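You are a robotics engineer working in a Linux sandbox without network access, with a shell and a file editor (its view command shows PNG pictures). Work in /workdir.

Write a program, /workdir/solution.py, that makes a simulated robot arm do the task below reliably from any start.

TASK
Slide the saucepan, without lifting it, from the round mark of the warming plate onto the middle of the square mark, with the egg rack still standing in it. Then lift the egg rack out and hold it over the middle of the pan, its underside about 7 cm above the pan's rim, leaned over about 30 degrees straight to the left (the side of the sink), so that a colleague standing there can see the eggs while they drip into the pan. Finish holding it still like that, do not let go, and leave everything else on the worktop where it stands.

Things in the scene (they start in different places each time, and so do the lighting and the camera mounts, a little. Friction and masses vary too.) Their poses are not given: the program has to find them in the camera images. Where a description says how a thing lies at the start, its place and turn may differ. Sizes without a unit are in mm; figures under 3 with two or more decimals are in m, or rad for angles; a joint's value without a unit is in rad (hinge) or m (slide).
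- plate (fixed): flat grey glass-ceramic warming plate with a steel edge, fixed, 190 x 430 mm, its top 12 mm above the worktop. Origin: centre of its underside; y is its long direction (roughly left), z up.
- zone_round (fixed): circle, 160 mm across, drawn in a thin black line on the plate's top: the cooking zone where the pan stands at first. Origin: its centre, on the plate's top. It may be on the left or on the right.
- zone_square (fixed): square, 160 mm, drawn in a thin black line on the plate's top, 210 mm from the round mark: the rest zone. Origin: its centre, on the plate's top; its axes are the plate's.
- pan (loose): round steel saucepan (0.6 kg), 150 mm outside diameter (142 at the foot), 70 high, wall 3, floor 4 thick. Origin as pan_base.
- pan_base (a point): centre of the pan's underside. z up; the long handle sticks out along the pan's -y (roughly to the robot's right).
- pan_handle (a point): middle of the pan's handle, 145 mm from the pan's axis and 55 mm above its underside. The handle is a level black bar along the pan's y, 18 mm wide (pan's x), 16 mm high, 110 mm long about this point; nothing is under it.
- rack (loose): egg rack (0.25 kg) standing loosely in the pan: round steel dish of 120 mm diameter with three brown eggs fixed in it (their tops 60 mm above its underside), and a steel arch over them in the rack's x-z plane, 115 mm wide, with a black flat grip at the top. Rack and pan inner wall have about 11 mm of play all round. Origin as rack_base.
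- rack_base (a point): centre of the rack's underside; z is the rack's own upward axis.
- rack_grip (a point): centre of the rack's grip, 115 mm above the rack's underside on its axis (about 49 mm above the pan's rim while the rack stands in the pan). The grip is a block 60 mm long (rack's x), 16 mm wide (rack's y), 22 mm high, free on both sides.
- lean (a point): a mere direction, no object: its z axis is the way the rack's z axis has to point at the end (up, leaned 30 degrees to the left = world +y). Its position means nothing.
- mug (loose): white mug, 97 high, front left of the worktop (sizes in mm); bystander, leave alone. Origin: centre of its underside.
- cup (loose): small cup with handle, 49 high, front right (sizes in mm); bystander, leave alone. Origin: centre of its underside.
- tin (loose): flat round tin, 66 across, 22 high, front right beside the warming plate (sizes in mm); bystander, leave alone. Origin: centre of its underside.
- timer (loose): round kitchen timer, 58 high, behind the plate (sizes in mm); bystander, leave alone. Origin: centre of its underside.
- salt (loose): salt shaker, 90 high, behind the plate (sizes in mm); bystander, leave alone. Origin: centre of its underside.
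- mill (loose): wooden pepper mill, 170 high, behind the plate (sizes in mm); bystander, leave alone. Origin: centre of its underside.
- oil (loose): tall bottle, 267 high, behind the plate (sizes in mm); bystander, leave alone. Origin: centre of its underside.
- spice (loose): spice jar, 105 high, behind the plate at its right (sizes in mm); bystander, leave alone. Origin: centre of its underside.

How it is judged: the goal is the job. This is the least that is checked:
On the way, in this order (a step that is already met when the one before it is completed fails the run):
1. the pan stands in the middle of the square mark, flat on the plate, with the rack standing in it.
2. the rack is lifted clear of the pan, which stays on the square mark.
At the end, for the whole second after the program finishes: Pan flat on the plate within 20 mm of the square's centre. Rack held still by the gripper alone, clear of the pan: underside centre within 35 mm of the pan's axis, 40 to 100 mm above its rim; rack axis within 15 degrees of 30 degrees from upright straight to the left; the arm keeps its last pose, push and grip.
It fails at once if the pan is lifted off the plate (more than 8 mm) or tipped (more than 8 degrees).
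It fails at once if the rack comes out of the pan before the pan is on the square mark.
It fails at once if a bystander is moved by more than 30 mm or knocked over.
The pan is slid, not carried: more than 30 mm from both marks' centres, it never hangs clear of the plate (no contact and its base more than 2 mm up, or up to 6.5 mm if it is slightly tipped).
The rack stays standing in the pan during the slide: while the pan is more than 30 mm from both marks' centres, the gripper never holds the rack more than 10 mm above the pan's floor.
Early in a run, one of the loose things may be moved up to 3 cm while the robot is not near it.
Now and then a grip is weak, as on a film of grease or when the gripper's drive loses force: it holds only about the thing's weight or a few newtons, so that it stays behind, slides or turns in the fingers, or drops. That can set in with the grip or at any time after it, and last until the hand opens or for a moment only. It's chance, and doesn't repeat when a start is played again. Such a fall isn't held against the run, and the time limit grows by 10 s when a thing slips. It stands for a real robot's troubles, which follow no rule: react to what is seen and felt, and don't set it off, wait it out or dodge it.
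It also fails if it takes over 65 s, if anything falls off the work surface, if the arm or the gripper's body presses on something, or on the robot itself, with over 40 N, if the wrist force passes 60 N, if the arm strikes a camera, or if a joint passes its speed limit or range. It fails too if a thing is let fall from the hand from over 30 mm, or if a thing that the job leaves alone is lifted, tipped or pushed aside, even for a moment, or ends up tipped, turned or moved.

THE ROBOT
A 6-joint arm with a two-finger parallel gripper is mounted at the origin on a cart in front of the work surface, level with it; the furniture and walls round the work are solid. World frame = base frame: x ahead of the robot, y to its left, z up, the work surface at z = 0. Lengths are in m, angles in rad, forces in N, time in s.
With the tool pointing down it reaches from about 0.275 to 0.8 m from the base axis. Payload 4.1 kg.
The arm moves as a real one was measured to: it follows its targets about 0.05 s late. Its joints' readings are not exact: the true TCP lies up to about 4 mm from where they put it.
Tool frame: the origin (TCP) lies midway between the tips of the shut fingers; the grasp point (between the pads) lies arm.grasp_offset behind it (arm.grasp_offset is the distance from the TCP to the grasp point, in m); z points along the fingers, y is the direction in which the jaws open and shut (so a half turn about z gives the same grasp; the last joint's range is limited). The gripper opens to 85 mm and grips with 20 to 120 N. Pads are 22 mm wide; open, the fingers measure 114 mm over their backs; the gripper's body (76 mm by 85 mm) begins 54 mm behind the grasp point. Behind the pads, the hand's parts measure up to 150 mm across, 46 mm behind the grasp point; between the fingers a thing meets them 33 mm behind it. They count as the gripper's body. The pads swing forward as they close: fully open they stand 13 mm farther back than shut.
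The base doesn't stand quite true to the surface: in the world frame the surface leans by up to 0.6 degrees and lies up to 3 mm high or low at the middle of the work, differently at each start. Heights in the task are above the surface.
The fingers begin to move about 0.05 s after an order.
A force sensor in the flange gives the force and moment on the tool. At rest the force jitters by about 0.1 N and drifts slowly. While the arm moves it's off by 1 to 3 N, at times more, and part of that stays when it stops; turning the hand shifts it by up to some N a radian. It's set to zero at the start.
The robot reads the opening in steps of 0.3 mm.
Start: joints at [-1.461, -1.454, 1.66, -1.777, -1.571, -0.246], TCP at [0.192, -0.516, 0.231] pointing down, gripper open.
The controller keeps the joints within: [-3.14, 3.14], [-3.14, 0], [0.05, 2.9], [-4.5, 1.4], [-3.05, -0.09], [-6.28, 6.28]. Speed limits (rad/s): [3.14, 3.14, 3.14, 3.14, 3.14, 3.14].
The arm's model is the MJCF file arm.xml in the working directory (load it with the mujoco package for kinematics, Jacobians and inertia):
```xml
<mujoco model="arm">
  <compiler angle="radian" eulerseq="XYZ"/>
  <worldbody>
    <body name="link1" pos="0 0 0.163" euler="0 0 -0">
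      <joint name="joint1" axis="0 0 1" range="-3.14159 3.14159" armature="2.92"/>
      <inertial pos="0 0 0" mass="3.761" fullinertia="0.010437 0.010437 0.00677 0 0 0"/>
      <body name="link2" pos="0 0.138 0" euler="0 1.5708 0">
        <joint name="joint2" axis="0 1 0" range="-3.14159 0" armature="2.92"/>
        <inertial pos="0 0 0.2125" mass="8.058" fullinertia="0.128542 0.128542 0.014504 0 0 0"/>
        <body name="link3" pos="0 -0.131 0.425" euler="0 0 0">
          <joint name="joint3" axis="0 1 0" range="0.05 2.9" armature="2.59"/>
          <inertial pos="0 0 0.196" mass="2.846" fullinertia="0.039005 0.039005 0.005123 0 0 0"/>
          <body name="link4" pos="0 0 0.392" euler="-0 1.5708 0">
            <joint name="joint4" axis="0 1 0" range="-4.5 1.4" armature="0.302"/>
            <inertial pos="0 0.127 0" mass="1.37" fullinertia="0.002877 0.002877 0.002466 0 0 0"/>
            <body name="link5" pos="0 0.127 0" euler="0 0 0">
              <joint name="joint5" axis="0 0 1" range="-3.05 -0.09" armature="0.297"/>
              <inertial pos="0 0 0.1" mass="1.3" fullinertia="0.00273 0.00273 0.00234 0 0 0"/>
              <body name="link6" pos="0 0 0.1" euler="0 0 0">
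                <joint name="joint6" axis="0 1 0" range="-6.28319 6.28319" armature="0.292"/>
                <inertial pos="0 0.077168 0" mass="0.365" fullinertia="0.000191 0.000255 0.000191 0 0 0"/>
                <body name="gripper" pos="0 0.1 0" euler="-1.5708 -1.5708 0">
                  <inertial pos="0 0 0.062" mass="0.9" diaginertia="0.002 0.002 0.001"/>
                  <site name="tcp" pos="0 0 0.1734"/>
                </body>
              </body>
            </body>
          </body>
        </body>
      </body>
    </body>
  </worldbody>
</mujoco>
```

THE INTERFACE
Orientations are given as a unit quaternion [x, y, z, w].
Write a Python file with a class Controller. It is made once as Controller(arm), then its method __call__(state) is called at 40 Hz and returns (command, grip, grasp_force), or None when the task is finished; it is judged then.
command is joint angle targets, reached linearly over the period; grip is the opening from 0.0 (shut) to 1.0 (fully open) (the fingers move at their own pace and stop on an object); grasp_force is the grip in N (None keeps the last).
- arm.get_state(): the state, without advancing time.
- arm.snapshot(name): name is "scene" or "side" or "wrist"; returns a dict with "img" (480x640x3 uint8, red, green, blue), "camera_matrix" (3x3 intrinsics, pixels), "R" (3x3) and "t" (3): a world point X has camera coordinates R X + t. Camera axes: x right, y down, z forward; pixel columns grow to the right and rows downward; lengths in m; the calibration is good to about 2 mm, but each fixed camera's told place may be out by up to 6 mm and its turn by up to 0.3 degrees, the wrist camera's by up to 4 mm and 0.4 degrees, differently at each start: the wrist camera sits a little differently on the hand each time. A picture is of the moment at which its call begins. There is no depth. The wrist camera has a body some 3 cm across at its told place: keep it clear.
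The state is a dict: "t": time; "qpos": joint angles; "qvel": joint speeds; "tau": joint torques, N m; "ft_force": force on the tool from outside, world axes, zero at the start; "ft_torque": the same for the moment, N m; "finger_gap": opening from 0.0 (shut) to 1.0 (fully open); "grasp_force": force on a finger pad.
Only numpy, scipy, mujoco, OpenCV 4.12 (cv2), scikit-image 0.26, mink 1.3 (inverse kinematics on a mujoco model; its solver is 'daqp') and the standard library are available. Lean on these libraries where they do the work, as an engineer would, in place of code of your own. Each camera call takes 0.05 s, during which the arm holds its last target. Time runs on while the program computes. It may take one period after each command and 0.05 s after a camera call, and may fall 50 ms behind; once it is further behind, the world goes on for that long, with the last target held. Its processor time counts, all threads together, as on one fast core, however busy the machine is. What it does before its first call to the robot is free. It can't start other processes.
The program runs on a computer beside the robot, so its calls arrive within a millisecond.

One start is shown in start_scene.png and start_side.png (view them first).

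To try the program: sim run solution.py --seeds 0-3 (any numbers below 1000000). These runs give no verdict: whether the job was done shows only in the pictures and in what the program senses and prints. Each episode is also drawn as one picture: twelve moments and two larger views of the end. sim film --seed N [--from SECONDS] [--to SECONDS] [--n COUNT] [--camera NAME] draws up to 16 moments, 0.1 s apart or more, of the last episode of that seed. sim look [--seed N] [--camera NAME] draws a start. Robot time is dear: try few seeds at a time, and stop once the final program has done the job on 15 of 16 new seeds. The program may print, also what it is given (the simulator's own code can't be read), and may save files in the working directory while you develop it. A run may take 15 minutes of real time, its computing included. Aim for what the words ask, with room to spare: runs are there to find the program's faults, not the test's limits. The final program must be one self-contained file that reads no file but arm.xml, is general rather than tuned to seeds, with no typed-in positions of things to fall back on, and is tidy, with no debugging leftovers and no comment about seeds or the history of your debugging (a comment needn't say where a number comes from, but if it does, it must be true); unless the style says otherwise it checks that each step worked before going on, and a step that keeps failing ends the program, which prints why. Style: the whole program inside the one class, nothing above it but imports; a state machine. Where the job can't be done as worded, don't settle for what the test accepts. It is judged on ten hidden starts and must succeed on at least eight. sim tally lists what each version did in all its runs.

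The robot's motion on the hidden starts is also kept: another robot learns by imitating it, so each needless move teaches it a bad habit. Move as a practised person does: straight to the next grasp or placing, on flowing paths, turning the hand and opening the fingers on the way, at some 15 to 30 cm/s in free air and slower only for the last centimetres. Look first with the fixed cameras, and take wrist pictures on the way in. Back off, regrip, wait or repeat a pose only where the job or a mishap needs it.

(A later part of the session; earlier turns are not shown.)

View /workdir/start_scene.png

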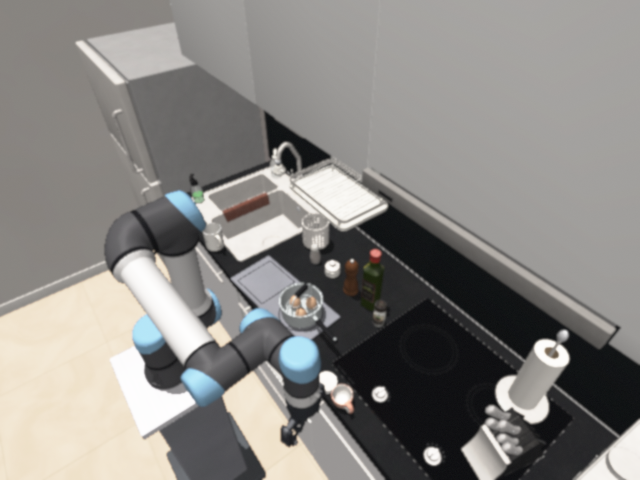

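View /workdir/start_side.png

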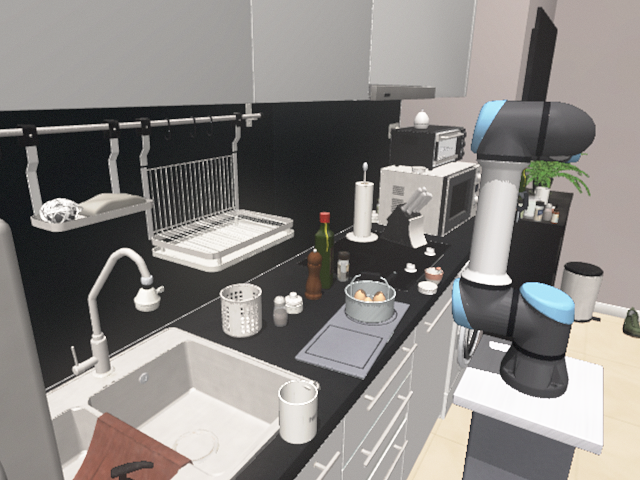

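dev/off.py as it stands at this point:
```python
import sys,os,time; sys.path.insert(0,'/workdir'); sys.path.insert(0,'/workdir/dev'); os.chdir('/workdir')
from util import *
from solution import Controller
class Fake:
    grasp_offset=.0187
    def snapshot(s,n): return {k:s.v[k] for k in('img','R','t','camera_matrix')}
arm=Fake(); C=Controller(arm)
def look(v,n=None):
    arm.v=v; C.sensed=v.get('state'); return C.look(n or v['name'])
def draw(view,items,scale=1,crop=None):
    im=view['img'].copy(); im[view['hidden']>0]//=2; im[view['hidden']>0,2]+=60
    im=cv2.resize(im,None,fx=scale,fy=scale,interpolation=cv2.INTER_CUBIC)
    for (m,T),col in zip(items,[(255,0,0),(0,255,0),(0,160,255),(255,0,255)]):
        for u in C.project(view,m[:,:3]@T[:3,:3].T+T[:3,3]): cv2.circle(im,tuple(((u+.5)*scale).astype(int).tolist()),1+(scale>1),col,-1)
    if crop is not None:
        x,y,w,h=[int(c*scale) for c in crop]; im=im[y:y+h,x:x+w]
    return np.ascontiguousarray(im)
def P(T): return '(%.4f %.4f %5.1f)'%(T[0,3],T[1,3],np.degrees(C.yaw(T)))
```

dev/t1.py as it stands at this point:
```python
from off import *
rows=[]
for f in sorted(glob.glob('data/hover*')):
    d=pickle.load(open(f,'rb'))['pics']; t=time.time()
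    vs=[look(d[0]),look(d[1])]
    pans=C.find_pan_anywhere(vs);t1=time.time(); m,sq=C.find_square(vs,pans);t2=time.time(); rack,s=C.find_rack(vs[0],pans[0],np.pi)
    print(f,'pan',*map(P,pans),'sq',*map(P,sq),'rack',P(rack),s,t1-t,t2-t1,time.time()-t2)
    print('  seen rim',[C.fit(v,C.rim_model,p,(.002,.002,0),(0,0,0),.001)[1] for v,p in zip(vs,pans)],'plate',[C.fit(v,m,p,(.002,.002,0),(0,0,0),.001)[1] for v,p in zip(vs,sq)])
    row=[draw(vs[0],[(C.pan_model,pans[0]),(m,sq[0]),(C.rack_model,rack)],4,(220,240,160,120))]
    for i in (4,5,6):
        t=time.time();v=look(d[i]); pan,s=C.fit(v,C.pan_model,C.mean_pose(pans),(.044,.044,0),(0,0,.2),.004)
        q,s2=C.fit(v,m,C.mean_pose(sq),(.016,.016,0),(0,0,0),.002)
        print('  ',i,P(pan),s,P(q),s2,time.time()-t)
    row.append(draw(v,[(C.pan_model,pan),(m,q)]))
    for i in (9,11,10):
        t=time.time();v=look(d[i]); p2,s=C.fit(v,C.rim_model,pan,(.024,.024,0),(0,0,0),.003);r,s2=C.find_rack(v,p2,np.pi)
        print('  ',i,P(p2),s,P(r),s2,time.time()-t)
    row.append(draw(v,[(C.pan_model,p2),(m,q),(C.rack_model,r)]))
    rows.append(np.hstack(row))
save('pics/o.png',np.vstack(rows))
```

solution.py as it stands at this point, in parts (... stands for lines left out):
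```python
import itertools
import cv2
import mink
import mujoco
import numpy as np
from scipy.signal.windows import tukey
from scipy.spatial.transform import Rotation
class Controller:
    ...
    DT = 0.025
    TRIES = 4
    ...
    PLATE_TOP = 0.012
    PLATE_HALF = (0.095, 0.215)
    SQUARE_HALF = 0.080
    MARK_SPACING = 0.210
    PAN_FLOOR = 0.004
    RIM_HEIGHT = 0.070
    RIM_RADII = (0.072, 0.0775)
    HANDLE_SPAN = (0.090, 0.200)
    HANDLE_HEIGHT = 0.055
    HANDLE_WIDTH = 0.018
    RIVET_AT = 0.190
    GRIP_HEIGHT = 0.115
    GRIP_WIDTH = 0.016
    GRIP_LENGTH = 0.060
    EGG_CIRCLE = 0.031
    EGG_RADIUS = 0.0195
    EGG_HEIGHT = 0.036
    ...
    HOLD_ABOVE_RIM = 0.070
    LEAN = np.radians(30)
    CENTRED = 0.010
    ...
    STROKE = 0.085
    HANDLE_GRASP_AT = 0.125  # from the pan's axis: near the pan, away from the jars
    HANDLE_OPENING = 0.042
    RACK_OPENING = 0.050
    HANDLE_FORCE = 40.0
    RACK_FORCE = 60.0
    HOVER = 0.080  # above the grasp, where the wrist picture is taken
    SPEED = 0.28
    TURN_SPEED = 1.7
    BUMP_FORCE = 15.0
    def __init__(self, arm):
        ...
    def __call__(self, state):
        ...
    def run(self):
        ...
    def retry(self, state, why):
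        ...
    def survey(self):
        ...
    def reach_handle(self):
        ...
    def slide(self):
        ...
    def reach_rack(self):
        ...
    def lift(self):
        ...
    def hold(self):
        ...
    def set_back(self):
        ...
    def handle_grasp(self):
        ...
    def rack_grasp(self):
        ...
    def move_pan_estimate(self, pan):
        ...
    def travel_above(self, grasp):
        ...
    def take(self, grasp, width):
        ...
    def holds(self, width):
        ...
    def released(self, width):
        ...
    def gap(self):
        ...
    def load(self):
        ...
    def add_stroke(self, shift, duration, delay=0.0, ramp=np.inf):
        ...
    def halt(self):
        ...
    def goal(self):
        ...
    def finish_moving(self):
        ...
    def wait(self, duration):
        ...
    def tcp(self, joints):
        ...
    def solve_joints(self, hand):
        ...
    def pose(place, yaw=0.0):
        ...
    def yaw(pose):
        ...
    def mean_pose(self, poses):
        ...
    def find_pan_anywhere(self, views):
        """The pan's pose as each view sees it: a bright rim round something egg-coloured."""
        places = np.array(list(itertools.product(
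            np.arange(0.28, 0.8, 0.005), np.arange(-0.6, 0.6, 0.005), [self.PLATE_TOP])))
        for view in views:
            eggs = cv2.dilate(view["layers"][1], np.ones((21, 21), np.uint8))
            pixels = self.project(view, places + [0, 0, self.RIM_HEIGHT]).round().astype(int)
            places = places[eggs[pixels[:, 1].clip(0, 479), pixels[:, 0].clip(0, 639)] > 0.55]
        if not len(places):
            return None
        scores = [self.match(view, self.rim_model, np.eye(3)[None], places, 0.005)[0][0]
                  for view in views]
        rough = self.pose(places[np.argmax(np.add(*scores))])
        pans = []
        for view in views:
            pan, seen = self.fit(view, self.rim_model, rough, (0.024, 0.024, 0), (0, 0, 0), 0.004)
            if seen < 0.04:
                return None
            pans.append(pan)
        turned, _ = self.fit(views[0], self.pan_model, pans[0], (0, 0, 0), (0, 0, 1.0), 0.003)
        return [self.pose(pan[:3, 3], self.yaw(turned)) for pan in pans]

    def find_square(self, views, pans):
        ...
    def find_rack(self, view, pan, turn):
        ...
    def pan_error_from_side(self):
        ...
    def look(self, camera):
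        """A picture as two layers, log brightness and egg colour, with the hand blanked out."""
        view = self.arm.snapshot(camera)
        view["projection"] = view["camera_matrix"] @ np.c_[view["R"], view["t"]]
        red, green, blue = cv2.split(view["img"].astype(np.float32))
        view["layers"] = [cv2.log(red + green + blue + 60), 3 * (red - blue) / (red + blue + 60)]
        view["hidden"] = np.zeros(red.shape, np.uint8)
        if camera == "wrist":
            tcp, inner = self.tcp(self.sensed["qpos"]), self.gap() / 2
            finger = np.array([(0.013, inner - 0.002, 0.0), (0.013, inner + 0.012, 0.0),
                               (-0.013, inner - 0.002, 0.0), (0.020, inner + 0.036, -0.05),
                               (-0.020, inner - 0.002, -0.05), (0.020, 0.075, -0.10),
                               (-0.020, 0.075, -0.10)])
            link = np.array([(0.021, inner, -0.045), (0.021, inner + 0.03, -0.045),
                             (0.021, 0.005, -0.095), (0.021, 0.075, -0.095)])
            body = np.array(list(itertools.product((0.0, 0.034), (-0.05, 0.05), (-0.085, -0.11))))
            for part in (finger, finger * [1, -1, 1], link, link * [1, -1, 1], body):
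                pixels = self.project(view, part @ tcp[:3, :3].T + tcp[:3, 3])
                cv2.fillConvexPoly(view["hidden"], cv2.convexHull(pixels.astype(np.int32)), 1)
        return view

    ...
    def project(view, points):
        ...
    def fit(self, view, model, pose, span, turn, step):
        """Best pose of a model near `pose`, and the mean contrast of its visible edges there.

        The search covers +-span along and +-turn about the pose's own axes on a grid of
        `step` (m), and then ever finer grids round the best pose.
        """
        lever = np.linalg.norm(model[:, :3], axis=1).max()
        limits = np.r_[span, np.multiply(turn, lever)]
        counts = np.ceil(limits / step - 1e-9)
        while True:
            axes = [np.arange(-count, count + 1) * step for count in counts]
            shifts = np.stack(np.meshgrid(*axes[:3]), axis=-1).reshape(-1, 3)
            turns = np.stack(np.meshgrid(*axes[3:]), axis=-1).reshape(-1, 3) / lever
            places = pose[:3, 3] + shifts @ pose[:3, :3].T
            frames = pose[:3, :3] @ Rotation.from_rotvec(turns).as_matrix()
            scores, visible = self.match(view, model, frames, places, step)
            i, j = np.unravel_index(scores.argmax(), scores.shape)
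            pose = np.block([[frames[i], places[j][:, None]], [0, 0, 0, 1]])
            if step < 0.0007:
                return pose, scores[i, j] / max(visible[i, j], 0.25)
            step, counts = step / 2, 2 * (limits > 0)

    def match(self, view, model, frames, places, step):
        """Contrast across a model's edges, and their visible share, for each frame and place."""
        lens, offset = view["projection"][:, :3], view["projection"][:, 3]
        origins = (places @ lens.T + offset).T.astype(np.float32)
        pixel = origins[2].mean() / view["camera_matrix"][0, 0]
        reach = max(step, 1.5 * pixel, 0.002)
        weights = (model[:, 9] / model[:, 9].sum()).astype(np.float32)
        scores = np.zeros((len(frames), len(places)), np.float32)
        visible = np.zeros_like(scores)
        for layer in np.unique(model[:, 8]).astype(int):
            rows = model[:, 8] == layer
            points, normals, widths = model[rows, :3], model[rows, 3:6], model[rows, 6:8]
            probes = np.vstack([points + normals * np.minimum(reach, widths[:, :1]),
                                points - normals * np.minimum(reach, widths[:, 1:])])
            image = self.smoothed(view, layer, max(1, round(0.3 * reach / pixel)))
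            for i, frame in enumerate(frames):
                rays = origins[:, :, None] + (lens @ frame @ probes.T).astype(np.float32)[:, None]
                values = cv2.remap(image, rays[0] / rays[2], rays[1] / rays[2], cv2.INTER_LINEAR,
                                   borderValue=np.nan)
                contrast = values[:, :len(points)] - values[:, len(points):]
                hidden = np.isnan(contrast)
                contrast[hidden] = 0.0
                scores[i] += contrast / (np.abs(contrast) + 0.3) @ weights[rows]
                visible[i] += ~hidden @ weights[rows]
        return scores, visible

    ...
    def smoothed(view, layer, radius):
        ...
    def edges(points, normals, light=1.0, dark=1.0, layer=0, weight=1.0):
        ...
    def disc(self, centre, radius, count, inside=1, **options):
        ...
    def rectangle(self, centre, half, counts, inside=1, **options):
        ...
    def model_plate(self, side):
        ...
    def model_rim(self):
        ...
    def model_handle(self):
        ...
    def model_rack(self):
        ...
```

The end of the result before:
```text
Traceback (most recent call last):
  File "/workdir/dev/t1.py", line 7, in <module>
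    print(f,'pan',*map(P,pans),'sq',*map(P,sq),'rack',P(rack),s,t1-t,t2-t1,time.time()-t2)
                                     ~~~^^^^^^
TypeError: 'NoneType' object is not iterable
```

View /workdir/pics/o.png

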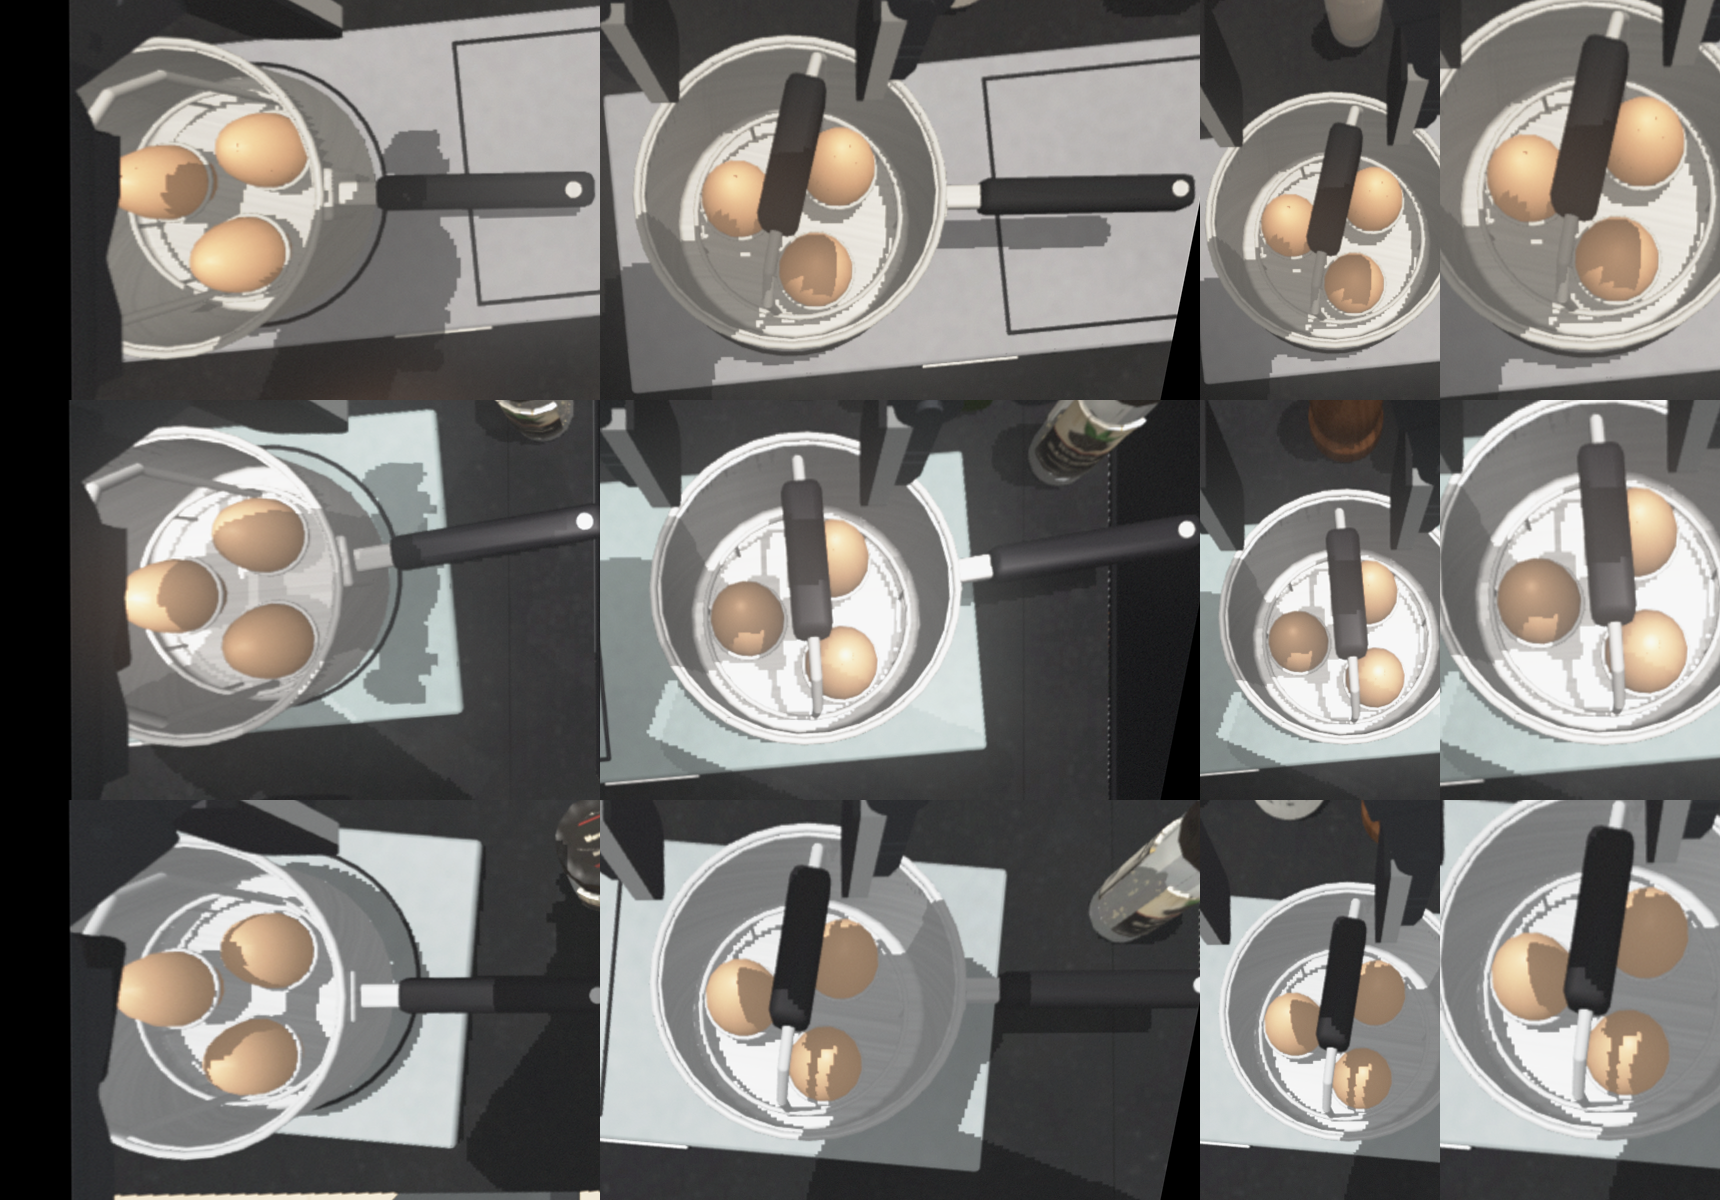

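```bash
cd /workdir; cat > dev/t2.py <<'E'
from off import *
of=C.fit
def fit(*a):
    r=of(*a); print('   fit',len(a[1]),P(a[2]),'->',P(r[0]),round(r[1],3)); return r
C.fit=fit
for f in sorted(glob.glob('data/hover*')):
    d=pickle.load(open(f,'rb'))['pics']; t=time.time()
    vs=[look(d[0]),look(d[1])];print(f)
    pans=C.find_pan_anywhere(vs); m,sq=C.find_square(vs,pans)
E
python dev/t2.py
```

```text
data/hover_3b702e.pkl
   fit 80 (0.7000 -0.0800   0.0) -> (0.7060 -0.0740   0.0) 0.112
   fit 80 (0.7000 -0.0800   0.0) -> (0.7235 -0.0645   0.0) 0.069
   fit 113 (0.7060 -0.0740   0.0) -> (0.7060 -0.0740 -56.6) 0.135
   fit 104 (0.7060 -0.0740   0.0) -> (0.6567 -0.0909  16.2) 0.086
   fit 104 (0.7060 -0.0740   0.0) -> (0.6796 -0.0366   3.5) 0.063
   fit 104 (0.5982 0.1108  16.2) -> (0.5679 0.1038  14.6) 0.165
   fit 104 (0.5982 0.1108  16.2) -> (0.5757 0.1199  14.2) 0.067
data/hover_97d729.pkl
   fit 80 (0.7400 -0.1150   0.0) -> (0.7605 -0.0855   0.0) 0.052
   fit 80 (0.7400 -0.1150   0.0) -> (0.7410 -0.1215   0.0) 0.079
   fit 113 (0.7605 -0.0855   0.0) -> (0.7605 -0.0855  43.9) 0.094
   fit 104 (0.7605 -0.0855   0.0) -> (0.7323 -0.0372 -17.1) 0.054
   fit 104 (0.7605 -0.0855   0.0) -> (0.7950 -0.0383  19.7) 0.055
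   fit 104 (0.8658 -0.2360  19.7) -> (0.8660 -0.2364  19.7) 0.054
   fit 104 (0.8658 -0.2360  19.7) -> (0.8361 -0.2227  19.8) 0.043
data/hover_9bbd68.pkl
   fit 80 (0.5000 0.0750   0.0) -> (0.5045 0.0765   0.0) 0.307
   fit 80 (0.5000 0.0750   0.0) -> (0.5010 0.0710   0.0) 0.27
   fit 113 (0.5045 0.0765   0.0) -> (0.5045 0.0765   1.1) 0.318
   fit 104 (0.5045 0.0765   0.0) -> (0.5075 0.0385   1.1) 0.122
   fit 104 (0.5045 0.0765   0.0) -> (0.5027 0.0792   5.3) 0.361
   fit 104 (0.5220 -0.1299   5.3) -> (0.5220 -0.1304   5.3) 0.352
   fit 104 (0.5220 -0.1299   5.3) -> (0.5172 -0.1318   5.3) 0.376
```

```bash
cd /workdir; python - <<'E'
s=open('solution.py').read()
a=s.index("        places = np.array(list(itertools.product(\n"); b=s.index("        pans = []\n")
s=s[:a]+'''        x, y = np.meshgrid(np.arange(0.28, 0.8, 0.004), np.arange(-0.6, 0.6, 0.004))
        places = np.c_[x.ravel(), y.ravel(), np.full(x.size, self.PLATE_TOP)]
        near_eggs = np.ones(x.size, bool)
        for view in views:
            eggs = cv2.dilate(view["layers"][1], np.ones((21, 21), np.uint8))
            pixels = self.project(view, places + [0, 0, self.RIM_HEIGHT]).round().astype(int)
            near_eggs &= eggs[pixels[:, 1].clip(0, 479), pixels[:, 0].clip(0, 639)] > 0.45
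        if not near_eggs.any():
            return None
        total = np.zeros(x.shape)
        for view in views:
            scores = np.zeros(x.size)
            scores[near_eggs] = self.match(view, self.rim_model, [np.eye(3)], places[near_eggs], 0.004)[0]
            total += cv2.dilate(scores.reshape(x.shape), np.ones((7, 7), np.uint8))
        rough = self.pose(places[total.ravel() == total.max()].mean(axis=0))
'''+s[b:]
s=s.replace('''        view["layers"] = [cv2.log(red + green + blue + 60), 3 * (red - blue) / (red + blue + 60)]''','''        view["layers"] = [cv2.log(red + green + blue + 60),
                          3 * np.minimum(red - blue, 3 * (red - green)) / (red + blue + 60)]''')
open('solution.py','w').write(s)
E
python dev/t1.py
```

View /workdir/pics/o.png

```text
Traceback (most recent call last):
  File "/workdir/dev/t1.py", line 6, in <module>
    pans=C.find_pan_anywhere(vs);t1=time.time(); m,sq=C.find_square(vs,pans);t2=time.time(); rack,s=C.find_rack(vs[0],pans[0],np.pi)
  File "/workdir/solution.py", line 371, in find_pan_anywhere
    scores[near_eggs] = self.match(view, self.rim_model, [np.eye(3)], places[near_eggs], 0.004)[0]
    ~~~~~~^^^^^^^^^^^
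TypeError: NumPy boolean array indexing assignment requires a 0 or 1-dimensional input, input has 2 dimensions
```

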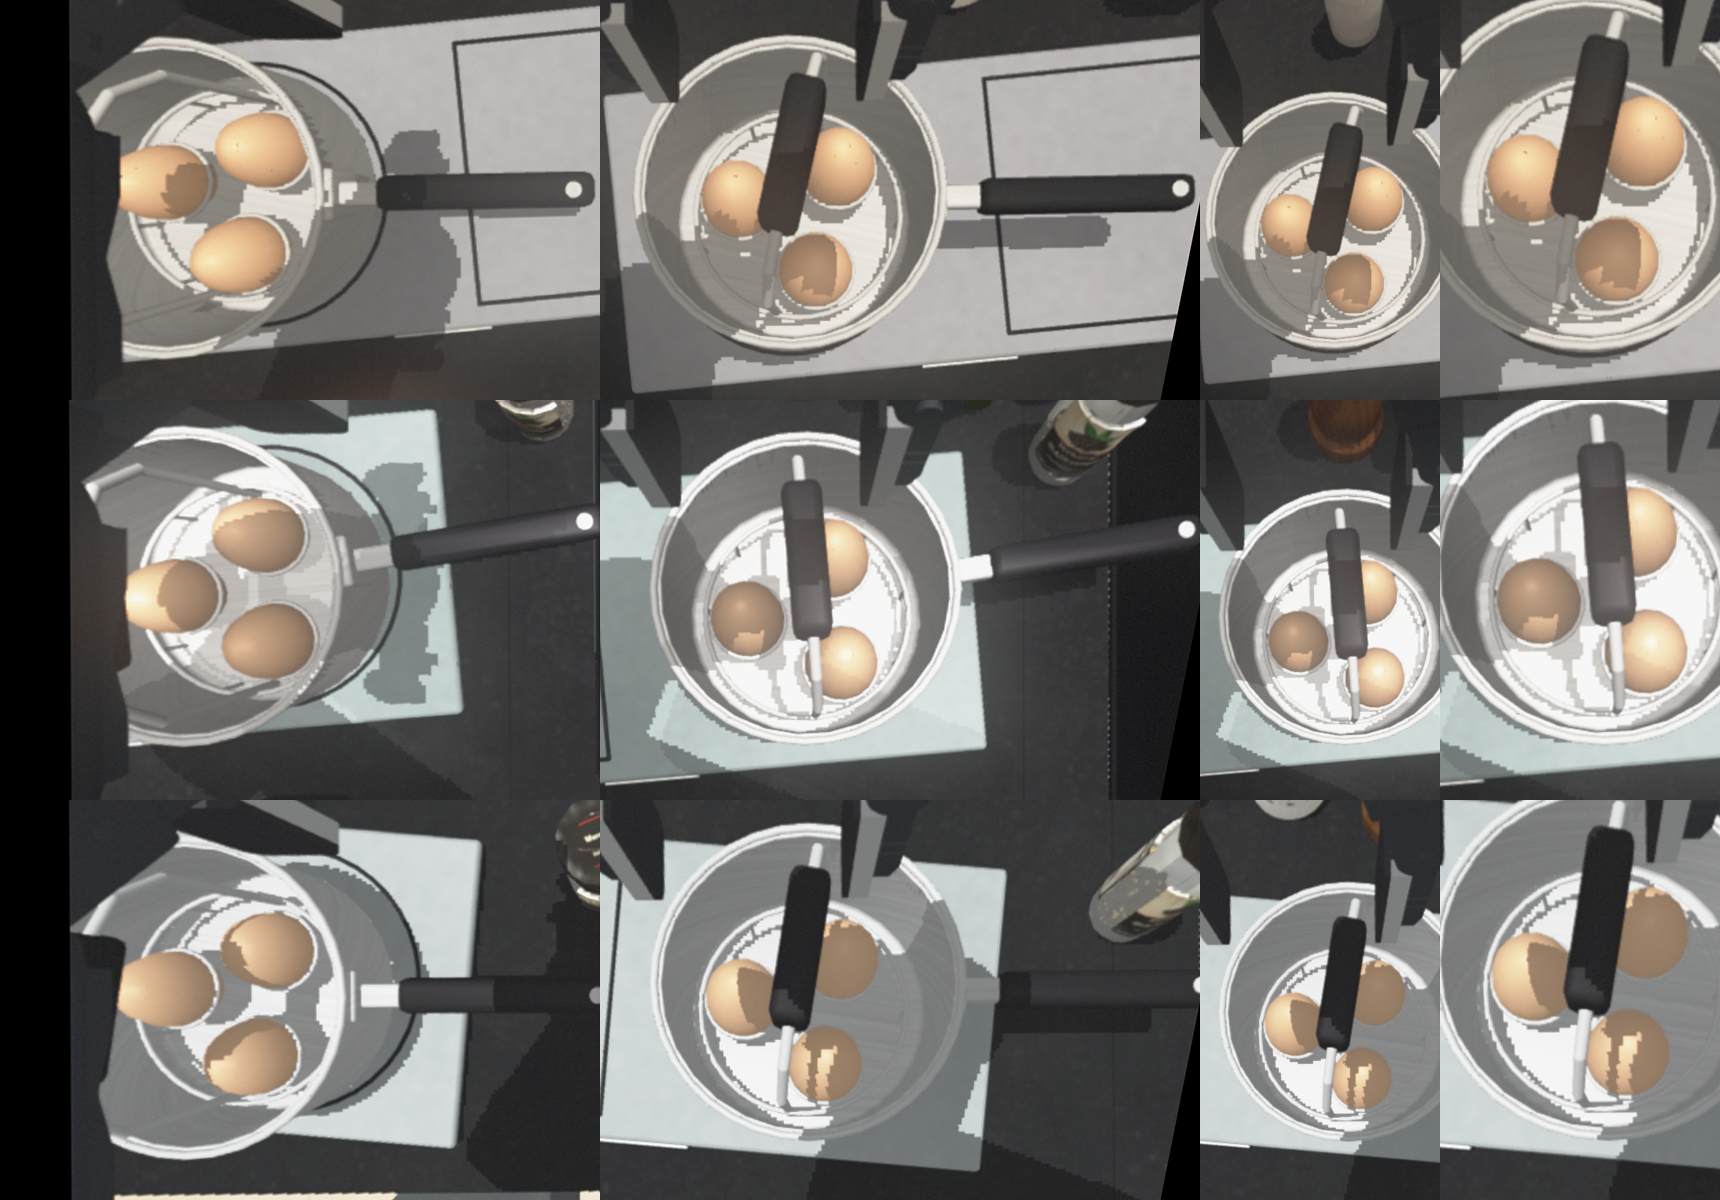

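```bash
cd /workdir; sed -i 's/places\[near_eggs\], 0.004)\[0\]$/places[near_eggs], 0.004)[0][0]/' solution.py; export OMP_NUM_THREADS=1 OPENBLAS_NUM_THREADS=1; python dev/t1.py
```

```text
data/hover_3b702e.pkl pan (0.5665 -0.1100  58.2) (0.5560 -0.0930  58.2) sq (0.5538 0.1025   4.2) (0.5445 0.1133   4.4) rack (0.5631 -0.1131   5.1) 0.5509375 0.12551450729370117 0.08106374740600586 0.05184578895568848
  seen rim [np.float32(0.34148276), np.float32(0.3697826)] plate [np.float32(0.38984942), np.float32(0.43876463)]
   4 (0.5621 -0.1392  46.3) 0.28117585 (0.5611 0.1018   4.3) 0.35520366 0.11517477035522461
   5 (0.5640 -0.1044  50.6) 0.25553828 (0.5602 0.1007   4.3) 0.41608894 0.10602831840515137
   6 (0.5481 -0.1273  51.3) 0.34755552 (0.5603 0.0997   4.3) 0.2829445 0.1072990894317627
   9 (0.5700 -0.1131  51.3) 0.47234005 (0.5672 -0.1138   4.2) 0.46760204 0.08112430572509766
   11 (0.5671 -0.1156  51.3) 0.5083823 (0.5636 -0.1162   5.7) 0.47253516 0.08598732948303223
   10 (0.5681 -0.1154  51.3) 0.4941969 (0.5653 -0.1162   3.9) 0.47225374 0.057308197021484375
data/hover_97d729.pkl pan (0.4825 -0.0465  54.7) (0.4755 -0.0390  54.7) sq (0.5112 0.1560  -5.6) (0.5035 0.1598  -6.1) rack (0.4807 -0.0462  -9.6) 0.5181912 0.08051729202270508 0.06491637229919434 0.03827357292175293
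  seen rim [np.float32(0.24856812), np.float32(0.28734833)] plate [np.float32(0.38378537), np.float32(0.4264642)]
   4 (0.4224 -0.0542  43.0) 0.23339999 (0.5109 0.1485  -5.9) 0.44025975 0.07951664924621582
   5 (0.4794 -0.0520  41.7) 0.23612727 (0.5109 0.1485  -5.9) 0.4548284 0.08306193351745605
   6 (0.4202 -0.0576  43.6) 0.28196445 (0.5128 0.1473  -5.9) 0.32410407 0.08126091957092285
   9 (0.4415 -0.0436  43.6) 0.110500835 (0.4486 -0.0345 -56.7) 0.19436762 0.05188775062561035
   11 (0.4400 -0.0703  43.6) 0.12693918 (0.4527 -0.0575  18.1) 0.14607994 0.049956321716308594
   10 (0.4403 -0.0711  43.6) 0.123912476 (0.4220 -0.0735 169.2) 0.15010028 0.050963640213012695
data/hover_9bbd68.pkl pan (0.5045 0.0765   1.1) (0.5010 0.0710   1.1) sq (0.5220 -0.1304   5.3) (0.5172 -0.1318   5.3) rack (0.5059 0.0744 -13.0) 0.5379072 0.06551408767700195 0.07010197639465332 0.03884410858154297
  seen rim [np.float32(0.30662915), np.float32(0.27174607)] plate [np.float32(0.35241434), np.float32(0.37545484)]
   4 (0.5043 0.0688   1.1) 0.74436057 (0.5237 -0.1322   5.3) 0.62487876 0.08712124824523926
   5 (0.4984 0.0684   3.3) 0.4299958 (0.5242 -0.1322   5.3) 0.62086385 0.07889795303344727
   6 (0.5064 0.0688   0.4) 0.7144377 (0.5241 -0.1312   5.3) 0.6062314 0.07718372344970703
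   9 (0.5064 0.0700   0.4) 0.41299772 (0.5055 0.0663 -13.1) 0.3248753 0.06037187576293945
   11 (0.5049 0.0699   0.4) 0.3742564 (0.5051 0.0674 -11.3) 0.458121 0.058518409729003906
   10 (0.5071 0.0692   0.4) 0.4096355 (0.5058 0.0670 -12.2) 0.4550169 0.05836343765258789
```

```bash
cd /workdir; export OMP_NUM_THREADS=1 OPENBLAS_NUM_THREADS=1; cat > dev/t2.py <<'E'
from off import *
from scipy.spatial.transform import Rotation as Rot
out=[]
for f in sorted(glob.glob('data/hover*')):
    d=pickle.load(open(f,'rb'))['pics']; t=time.time()
    vs=[look(d[0]),look(d[1])];print(f)
    pans=C.find_pan_anywhere(vs)
    A=np.arange(-60,61,4)
    for v,p in zip(vs,pans):
        s,_=C.match(v,C.model_handle(),Rot.from_euler('z',A[:,None],degrees=True).as_matrix(),p[None,:3,3],.003)
        print(dict(zip(A.tolist(),(100*s[:,0]).round().astype(int).tolist())))
    T=C.pose(pans[0][:3,3],np.radians({'3b':9,'97':0,'9b':1}[f[11:13]]))
    u=C.project(vs[0],T[None,:3,3])[0]
    out.append(draw(vs[0],[(C.pan_model,T),(C.model_handle(),pans[0])],6,(u[0]-35,u[1]-45,100,100)))
save('pics/o.png',np.hstack(out))
E
python dev/t2.py
```

View /workdir/pics/o.png

```text
data/hover_3b702e.pkl
{-60: -6, -56: -7, -52: -5, -48: 2, -44: 1, -40: -7, -36: -4, -32: -9, -28: -2, -24: 1, -20: -2, -16: -2, -12: -2, -8: 9, -4: 8, 0: -2, 4: -5, 8: 15, 12: 3, 16: -8, 20: -8, 24: -5, 28: -10, 32: -24, 36: 4, 40: 6, 44: 10, 48: 9, 52: 15, 56: 16, 60: 18}
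{-60: 9, -56: 0, -52: 4, -48: 1, -44: 13, -40: 16, -36: 19, -32: 15, -28: 16, -24: 13, -20: 9, -16: 8, -12: 1, -8: 1, -4: -4, 0: -2, 4: -11, 8: 3, 12: -9, 16: 13, 20: -6, 24: -13, 28: -3, 32: 11, 36: -2, 40: -20, 44: -9, 48: 2, 52: 2, 56: -3, 60: -9}
data/hover_97d729.pkl
{-60: 3, -56: 1, -52: 8, -48: -9, -44: -2, -40: -4, -36: -4, -32: -8, -28: -6, -24: 3, -20: 2, -16: -2, -12: -1, -8: 1, -4: 0, 0: 7, 4: 2, 8: 1, 12: 1, 16: -1, 20: 2, 24: -3, 28: -5, 32: -6, 36: -3, 40: -3, 44: -3, 48: 8, 52: 12, 56: 13, 60: 13}
{-60: 4, -56: 7, -52: -4, -48: 5, -44: 11, -40: 15, -36: 24, -32: 13, -28: 15, -24: 8, -20: 9, -16: -1, -12: 5, -8: 10, -4: -3, 0: -1, 4: -10, 8: 8, 12: 4, 16: 16, 20: 5, 24: 0, 28: -7, 32: -12, 36: -5, 40: -1, 44: -5, 48: -13, 52: 11, 56: 5, 60: 9}
data/hover_9bbd68.pkl
{-60: 3, -56: 2, -52: 0, -48: 1, -44: 1, -40: -5, -36: 0, -32: -2, -28: -3, -24: -8, -20: -5, -16: 2, -12: 10, -8: -3, -4: -1, 0: 29, 4: 21, 8: -4, 12: -5, 16: -2, 20: -3, 24: -10, 28: -16, 32: -7, 36: -2, 40: 0, 44: 13, 48: 9, 52: 10, 56: 20, 60: 12}
{-60: 0, -56: -2, -52: 0, -48: -4, -44: -6, -40: -12, -36: 20, -32: -3, -28: 8, -24: -2, -20: -2, -16: -6, -12: -8, -8: -9, -4: 10, 0: 42, 4: -7, 8: -28, 12: -3, 16: 16, 20: 13, 24: 8, 28: -13, 32: -5, 36: 3, 40: -5, 44: -1, 48: -1, 52: 6, 56: 12, 60: -7}
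```

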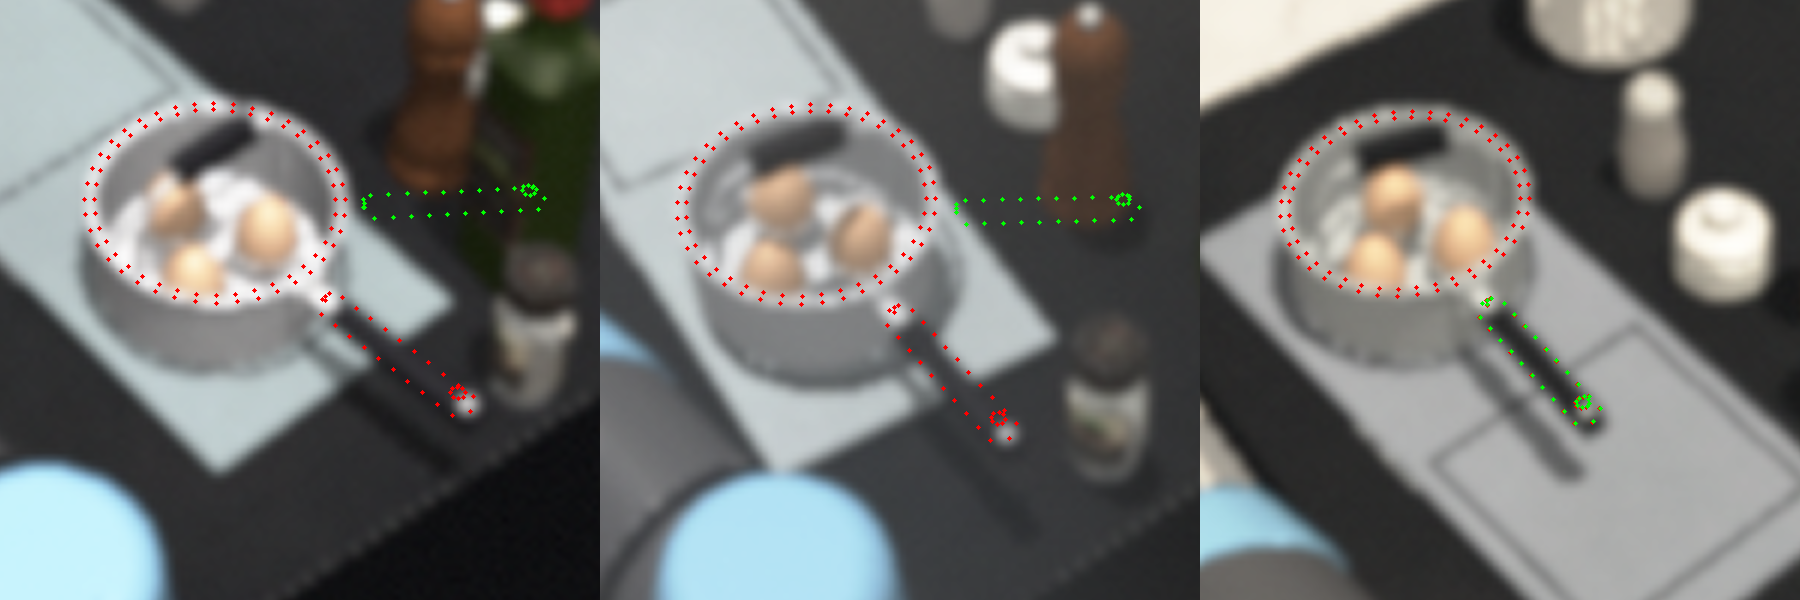

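```bash
cd /workdir; python - <<'E'
s=open('solution.py').read()
a=s.index("        lever = np.linalg.norm(model[:, :3], axis=1).max()"); b=s.index("    def match(")
s=s[:a]+'''        pivot = np.average(model[:, :3], axis=0, weights=model[:, 9])
        model = model - np.r_[pivot, np.zeros(7)]
        frame, place = pose[:3, :3], pose[:3, :3] @ pivot + pose[:3, 3]
        lever = np.linalg.norm(model[:, :3], axis=1).max()
        limits = np.r_[span, np.multiply(turn, lever)]
        counts = np.ceil(limits / step - 1e-9)
        while True:
            axes = [np.arange(-count, count + 1) * step for count in counts]
            shifts = np.stack(np.meshgrid(*axes[:3]), axis=-1).reshape(-1, 3)
            turns = np.stack(np.meshgrid(*axes[3:]), axis=-1).reshape(-1, 3) / lever
            places = place + shifts @ frame.T
            frames = frame @ Rotation.from_rotvec(turns).as_matrix()
            scores, visible = self.match(view, model, frames, places, step)
            i, j = np.unravel_index(scores.argmax(), scores.shape)
            frame, place = frames[i], places[j]
            if step < 0.0007:
                pose = np.block([[frame, (place - frame @ pivot)[:, None]], [0, 0, 0, 1]])
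                return pose, scores[i, j] / max(visible[i, j], 0.25)
            step, counts = step / 2, 3 * (limits > 0)

'''+s[b:]
s=s.replace('''        turned, _ = self.fit(views[0], self.pan_model, pans[0], (0, 0, 0), (0, 0, 1.0), 0.003)
        return [self.pose(pan[:3, 3], self.yaw(turned)) for pan in pans]''','''        turned = [self.fit(views[0], self.pan_model, self.pose(pans[0][:3, 3], yaw),
                           (0.012, 0.012, 0), (0, 0, 0.05), 0.004) for yaw in np.arange(-0.6, 0.61, 0.1)]
        pan, _ = max(turned, key=lambda option: option[1])
        return [pan, self.pose(pans[1][:3, 3], self.yaw(pan))]''')
open('solution.py','w').write(s)
E
export OMP_NUM_THREADS=1 OPENBLAS_NUM_THREADS=1; python dev/t1.py
```

View /workdir/pics/o.png

```text
data/hover_3b702e.pkl pan (0.5671 -0.1124   7.6) (0.5560 -0.0930   7.6) sq (0.5541 0.1023   4.2) (0.5446 0.1132   4.3) rack (0.5634 -0.1130   4.9) 0.54471064 0.2710578441619873 0.08703017234802246 0.04013657569885254
  seen rim [np.float32(0.336196), np.float32(0.34353152)] plate [np.float32(0.3876459), np.float32(0.44454437)]
   4 (0.5806 -0.1143   6.7) 0.34711 (0.5613 0.1016   4.3) 0.35533538 0.11133742332458496
   5 (0.5758 -0.1163   7.8) 0.33541945 (0.5599 0.1010   4.3) 0.41604906 0.0740048885345459
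   6 (0.5679 -0.1174  10.1) 0.45585495 (0.5600 0.1000   4.3) 0.2874164 0.10611844062805176
   9 (0.5702 -0.1132  10.1) 0.4693942 (0.5671 -0.1139   4.6) 0.4677827 0.07003355026245117
   11 (0.5676 -0.1159  10.1) 0.5120874 (0.5633 -0.1161   5.7) 0.47239363 0.09003090858459473
   10 (0.5684 -0.1158  10.1) 0.49377316 (0.5652 -0.1157   5.1) 0.47193018 0.05226302146911621
data/hover_97d729.pkl pan (0.4825 -0.0525  -0.6) (0.4755 -0.0390  -0.6) sq (0.5114 0.1558  -5.7) (0.5033 0.1596  -6.2) rack (0.4808 -0.0466  -9.4) 0.5108639 0.25472187995910645 0.10043191909790039 0.02602553367614746
  seen rim [np.float32(0.22622833), np.float32(0.28749612)] plate [np.float32(0.38087064), np.float32(0.43255678)]
   4 (0.4805 -0.0602   0.4) 0.46059105 (0.5114 0.1482  -5.9) 0.43868136 0.07773756980895996
   5 (0.4740 -0.0606   2.7) 0.32607847 (0.5109 0.1483  -5.9) 0.45286477 0.08693933486938477
   6 (0.4800 -0.0602   0.4) 0.6120964 (0.5138 0.1475  -5.9) 0.32713318 0.0627129077911377
   9 (0.4878 -0.0530   0.4) 0.24367264 (0.4850 -0.0509  -8.4) 0.36137292 0.06619715690612793
   11 (0.4859 -0.0553   0.4) 0.23034544 (0.4831 -0.0524  -7.3) 0.5014478 0.06835293769836426
   10 (0.4878 -0.0553   0.4) 0.23383309 (0.4838 -0.0529  -7.9) 0.5055291 0.06531262397766113
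data/hover_9bbd68.pkl pan (0.5038 0.0738   0.7) (0.5010 0.0705   0.7) sq (0.5222 -0.1297   5.3) (0.5172 -0.1317   5.2) rack (0.5058 0.0740 -12.5) 0.53189707 0.2203209400177002 0.11983799934387207 0.026312589645385742
  seen rim [np.float32(0.3020434), np.float32(0.26950106)] plate [np.float32(0.35461193), np.float32(0.371391)]
   4 (0.5039 0.0687   1.3) 0.74444354 (0.5238 -0.1319   5.2) 0.62547296 0.1027836799621582
   5 (0.4981 0.0686   3.4) 0.42664072 (0.5243 -0.1318   5.2) 0.6062257 0.10760736465454102
   6 (0.5061 0.0688   0.5) 0.7146218 (0.5238 -0.1314   5.2) 0.59503 0.09622025489807129
   9 (0.5076 0.0714   0.5) 0.42657456 (0.5069 0.0659 -11.6) 0.3241995 0.04507255554199219
   11 (0.5050 0.0699   0.5) 0.37280574 (0.5051 0.0673 -11.0) 0.45800704 0.06431150436401367
   10 (0.5069 0.0688   0.5) 0.41760662 (0.5058 0.0671 -12.1) 0.45441586 0.06356954574584961
```

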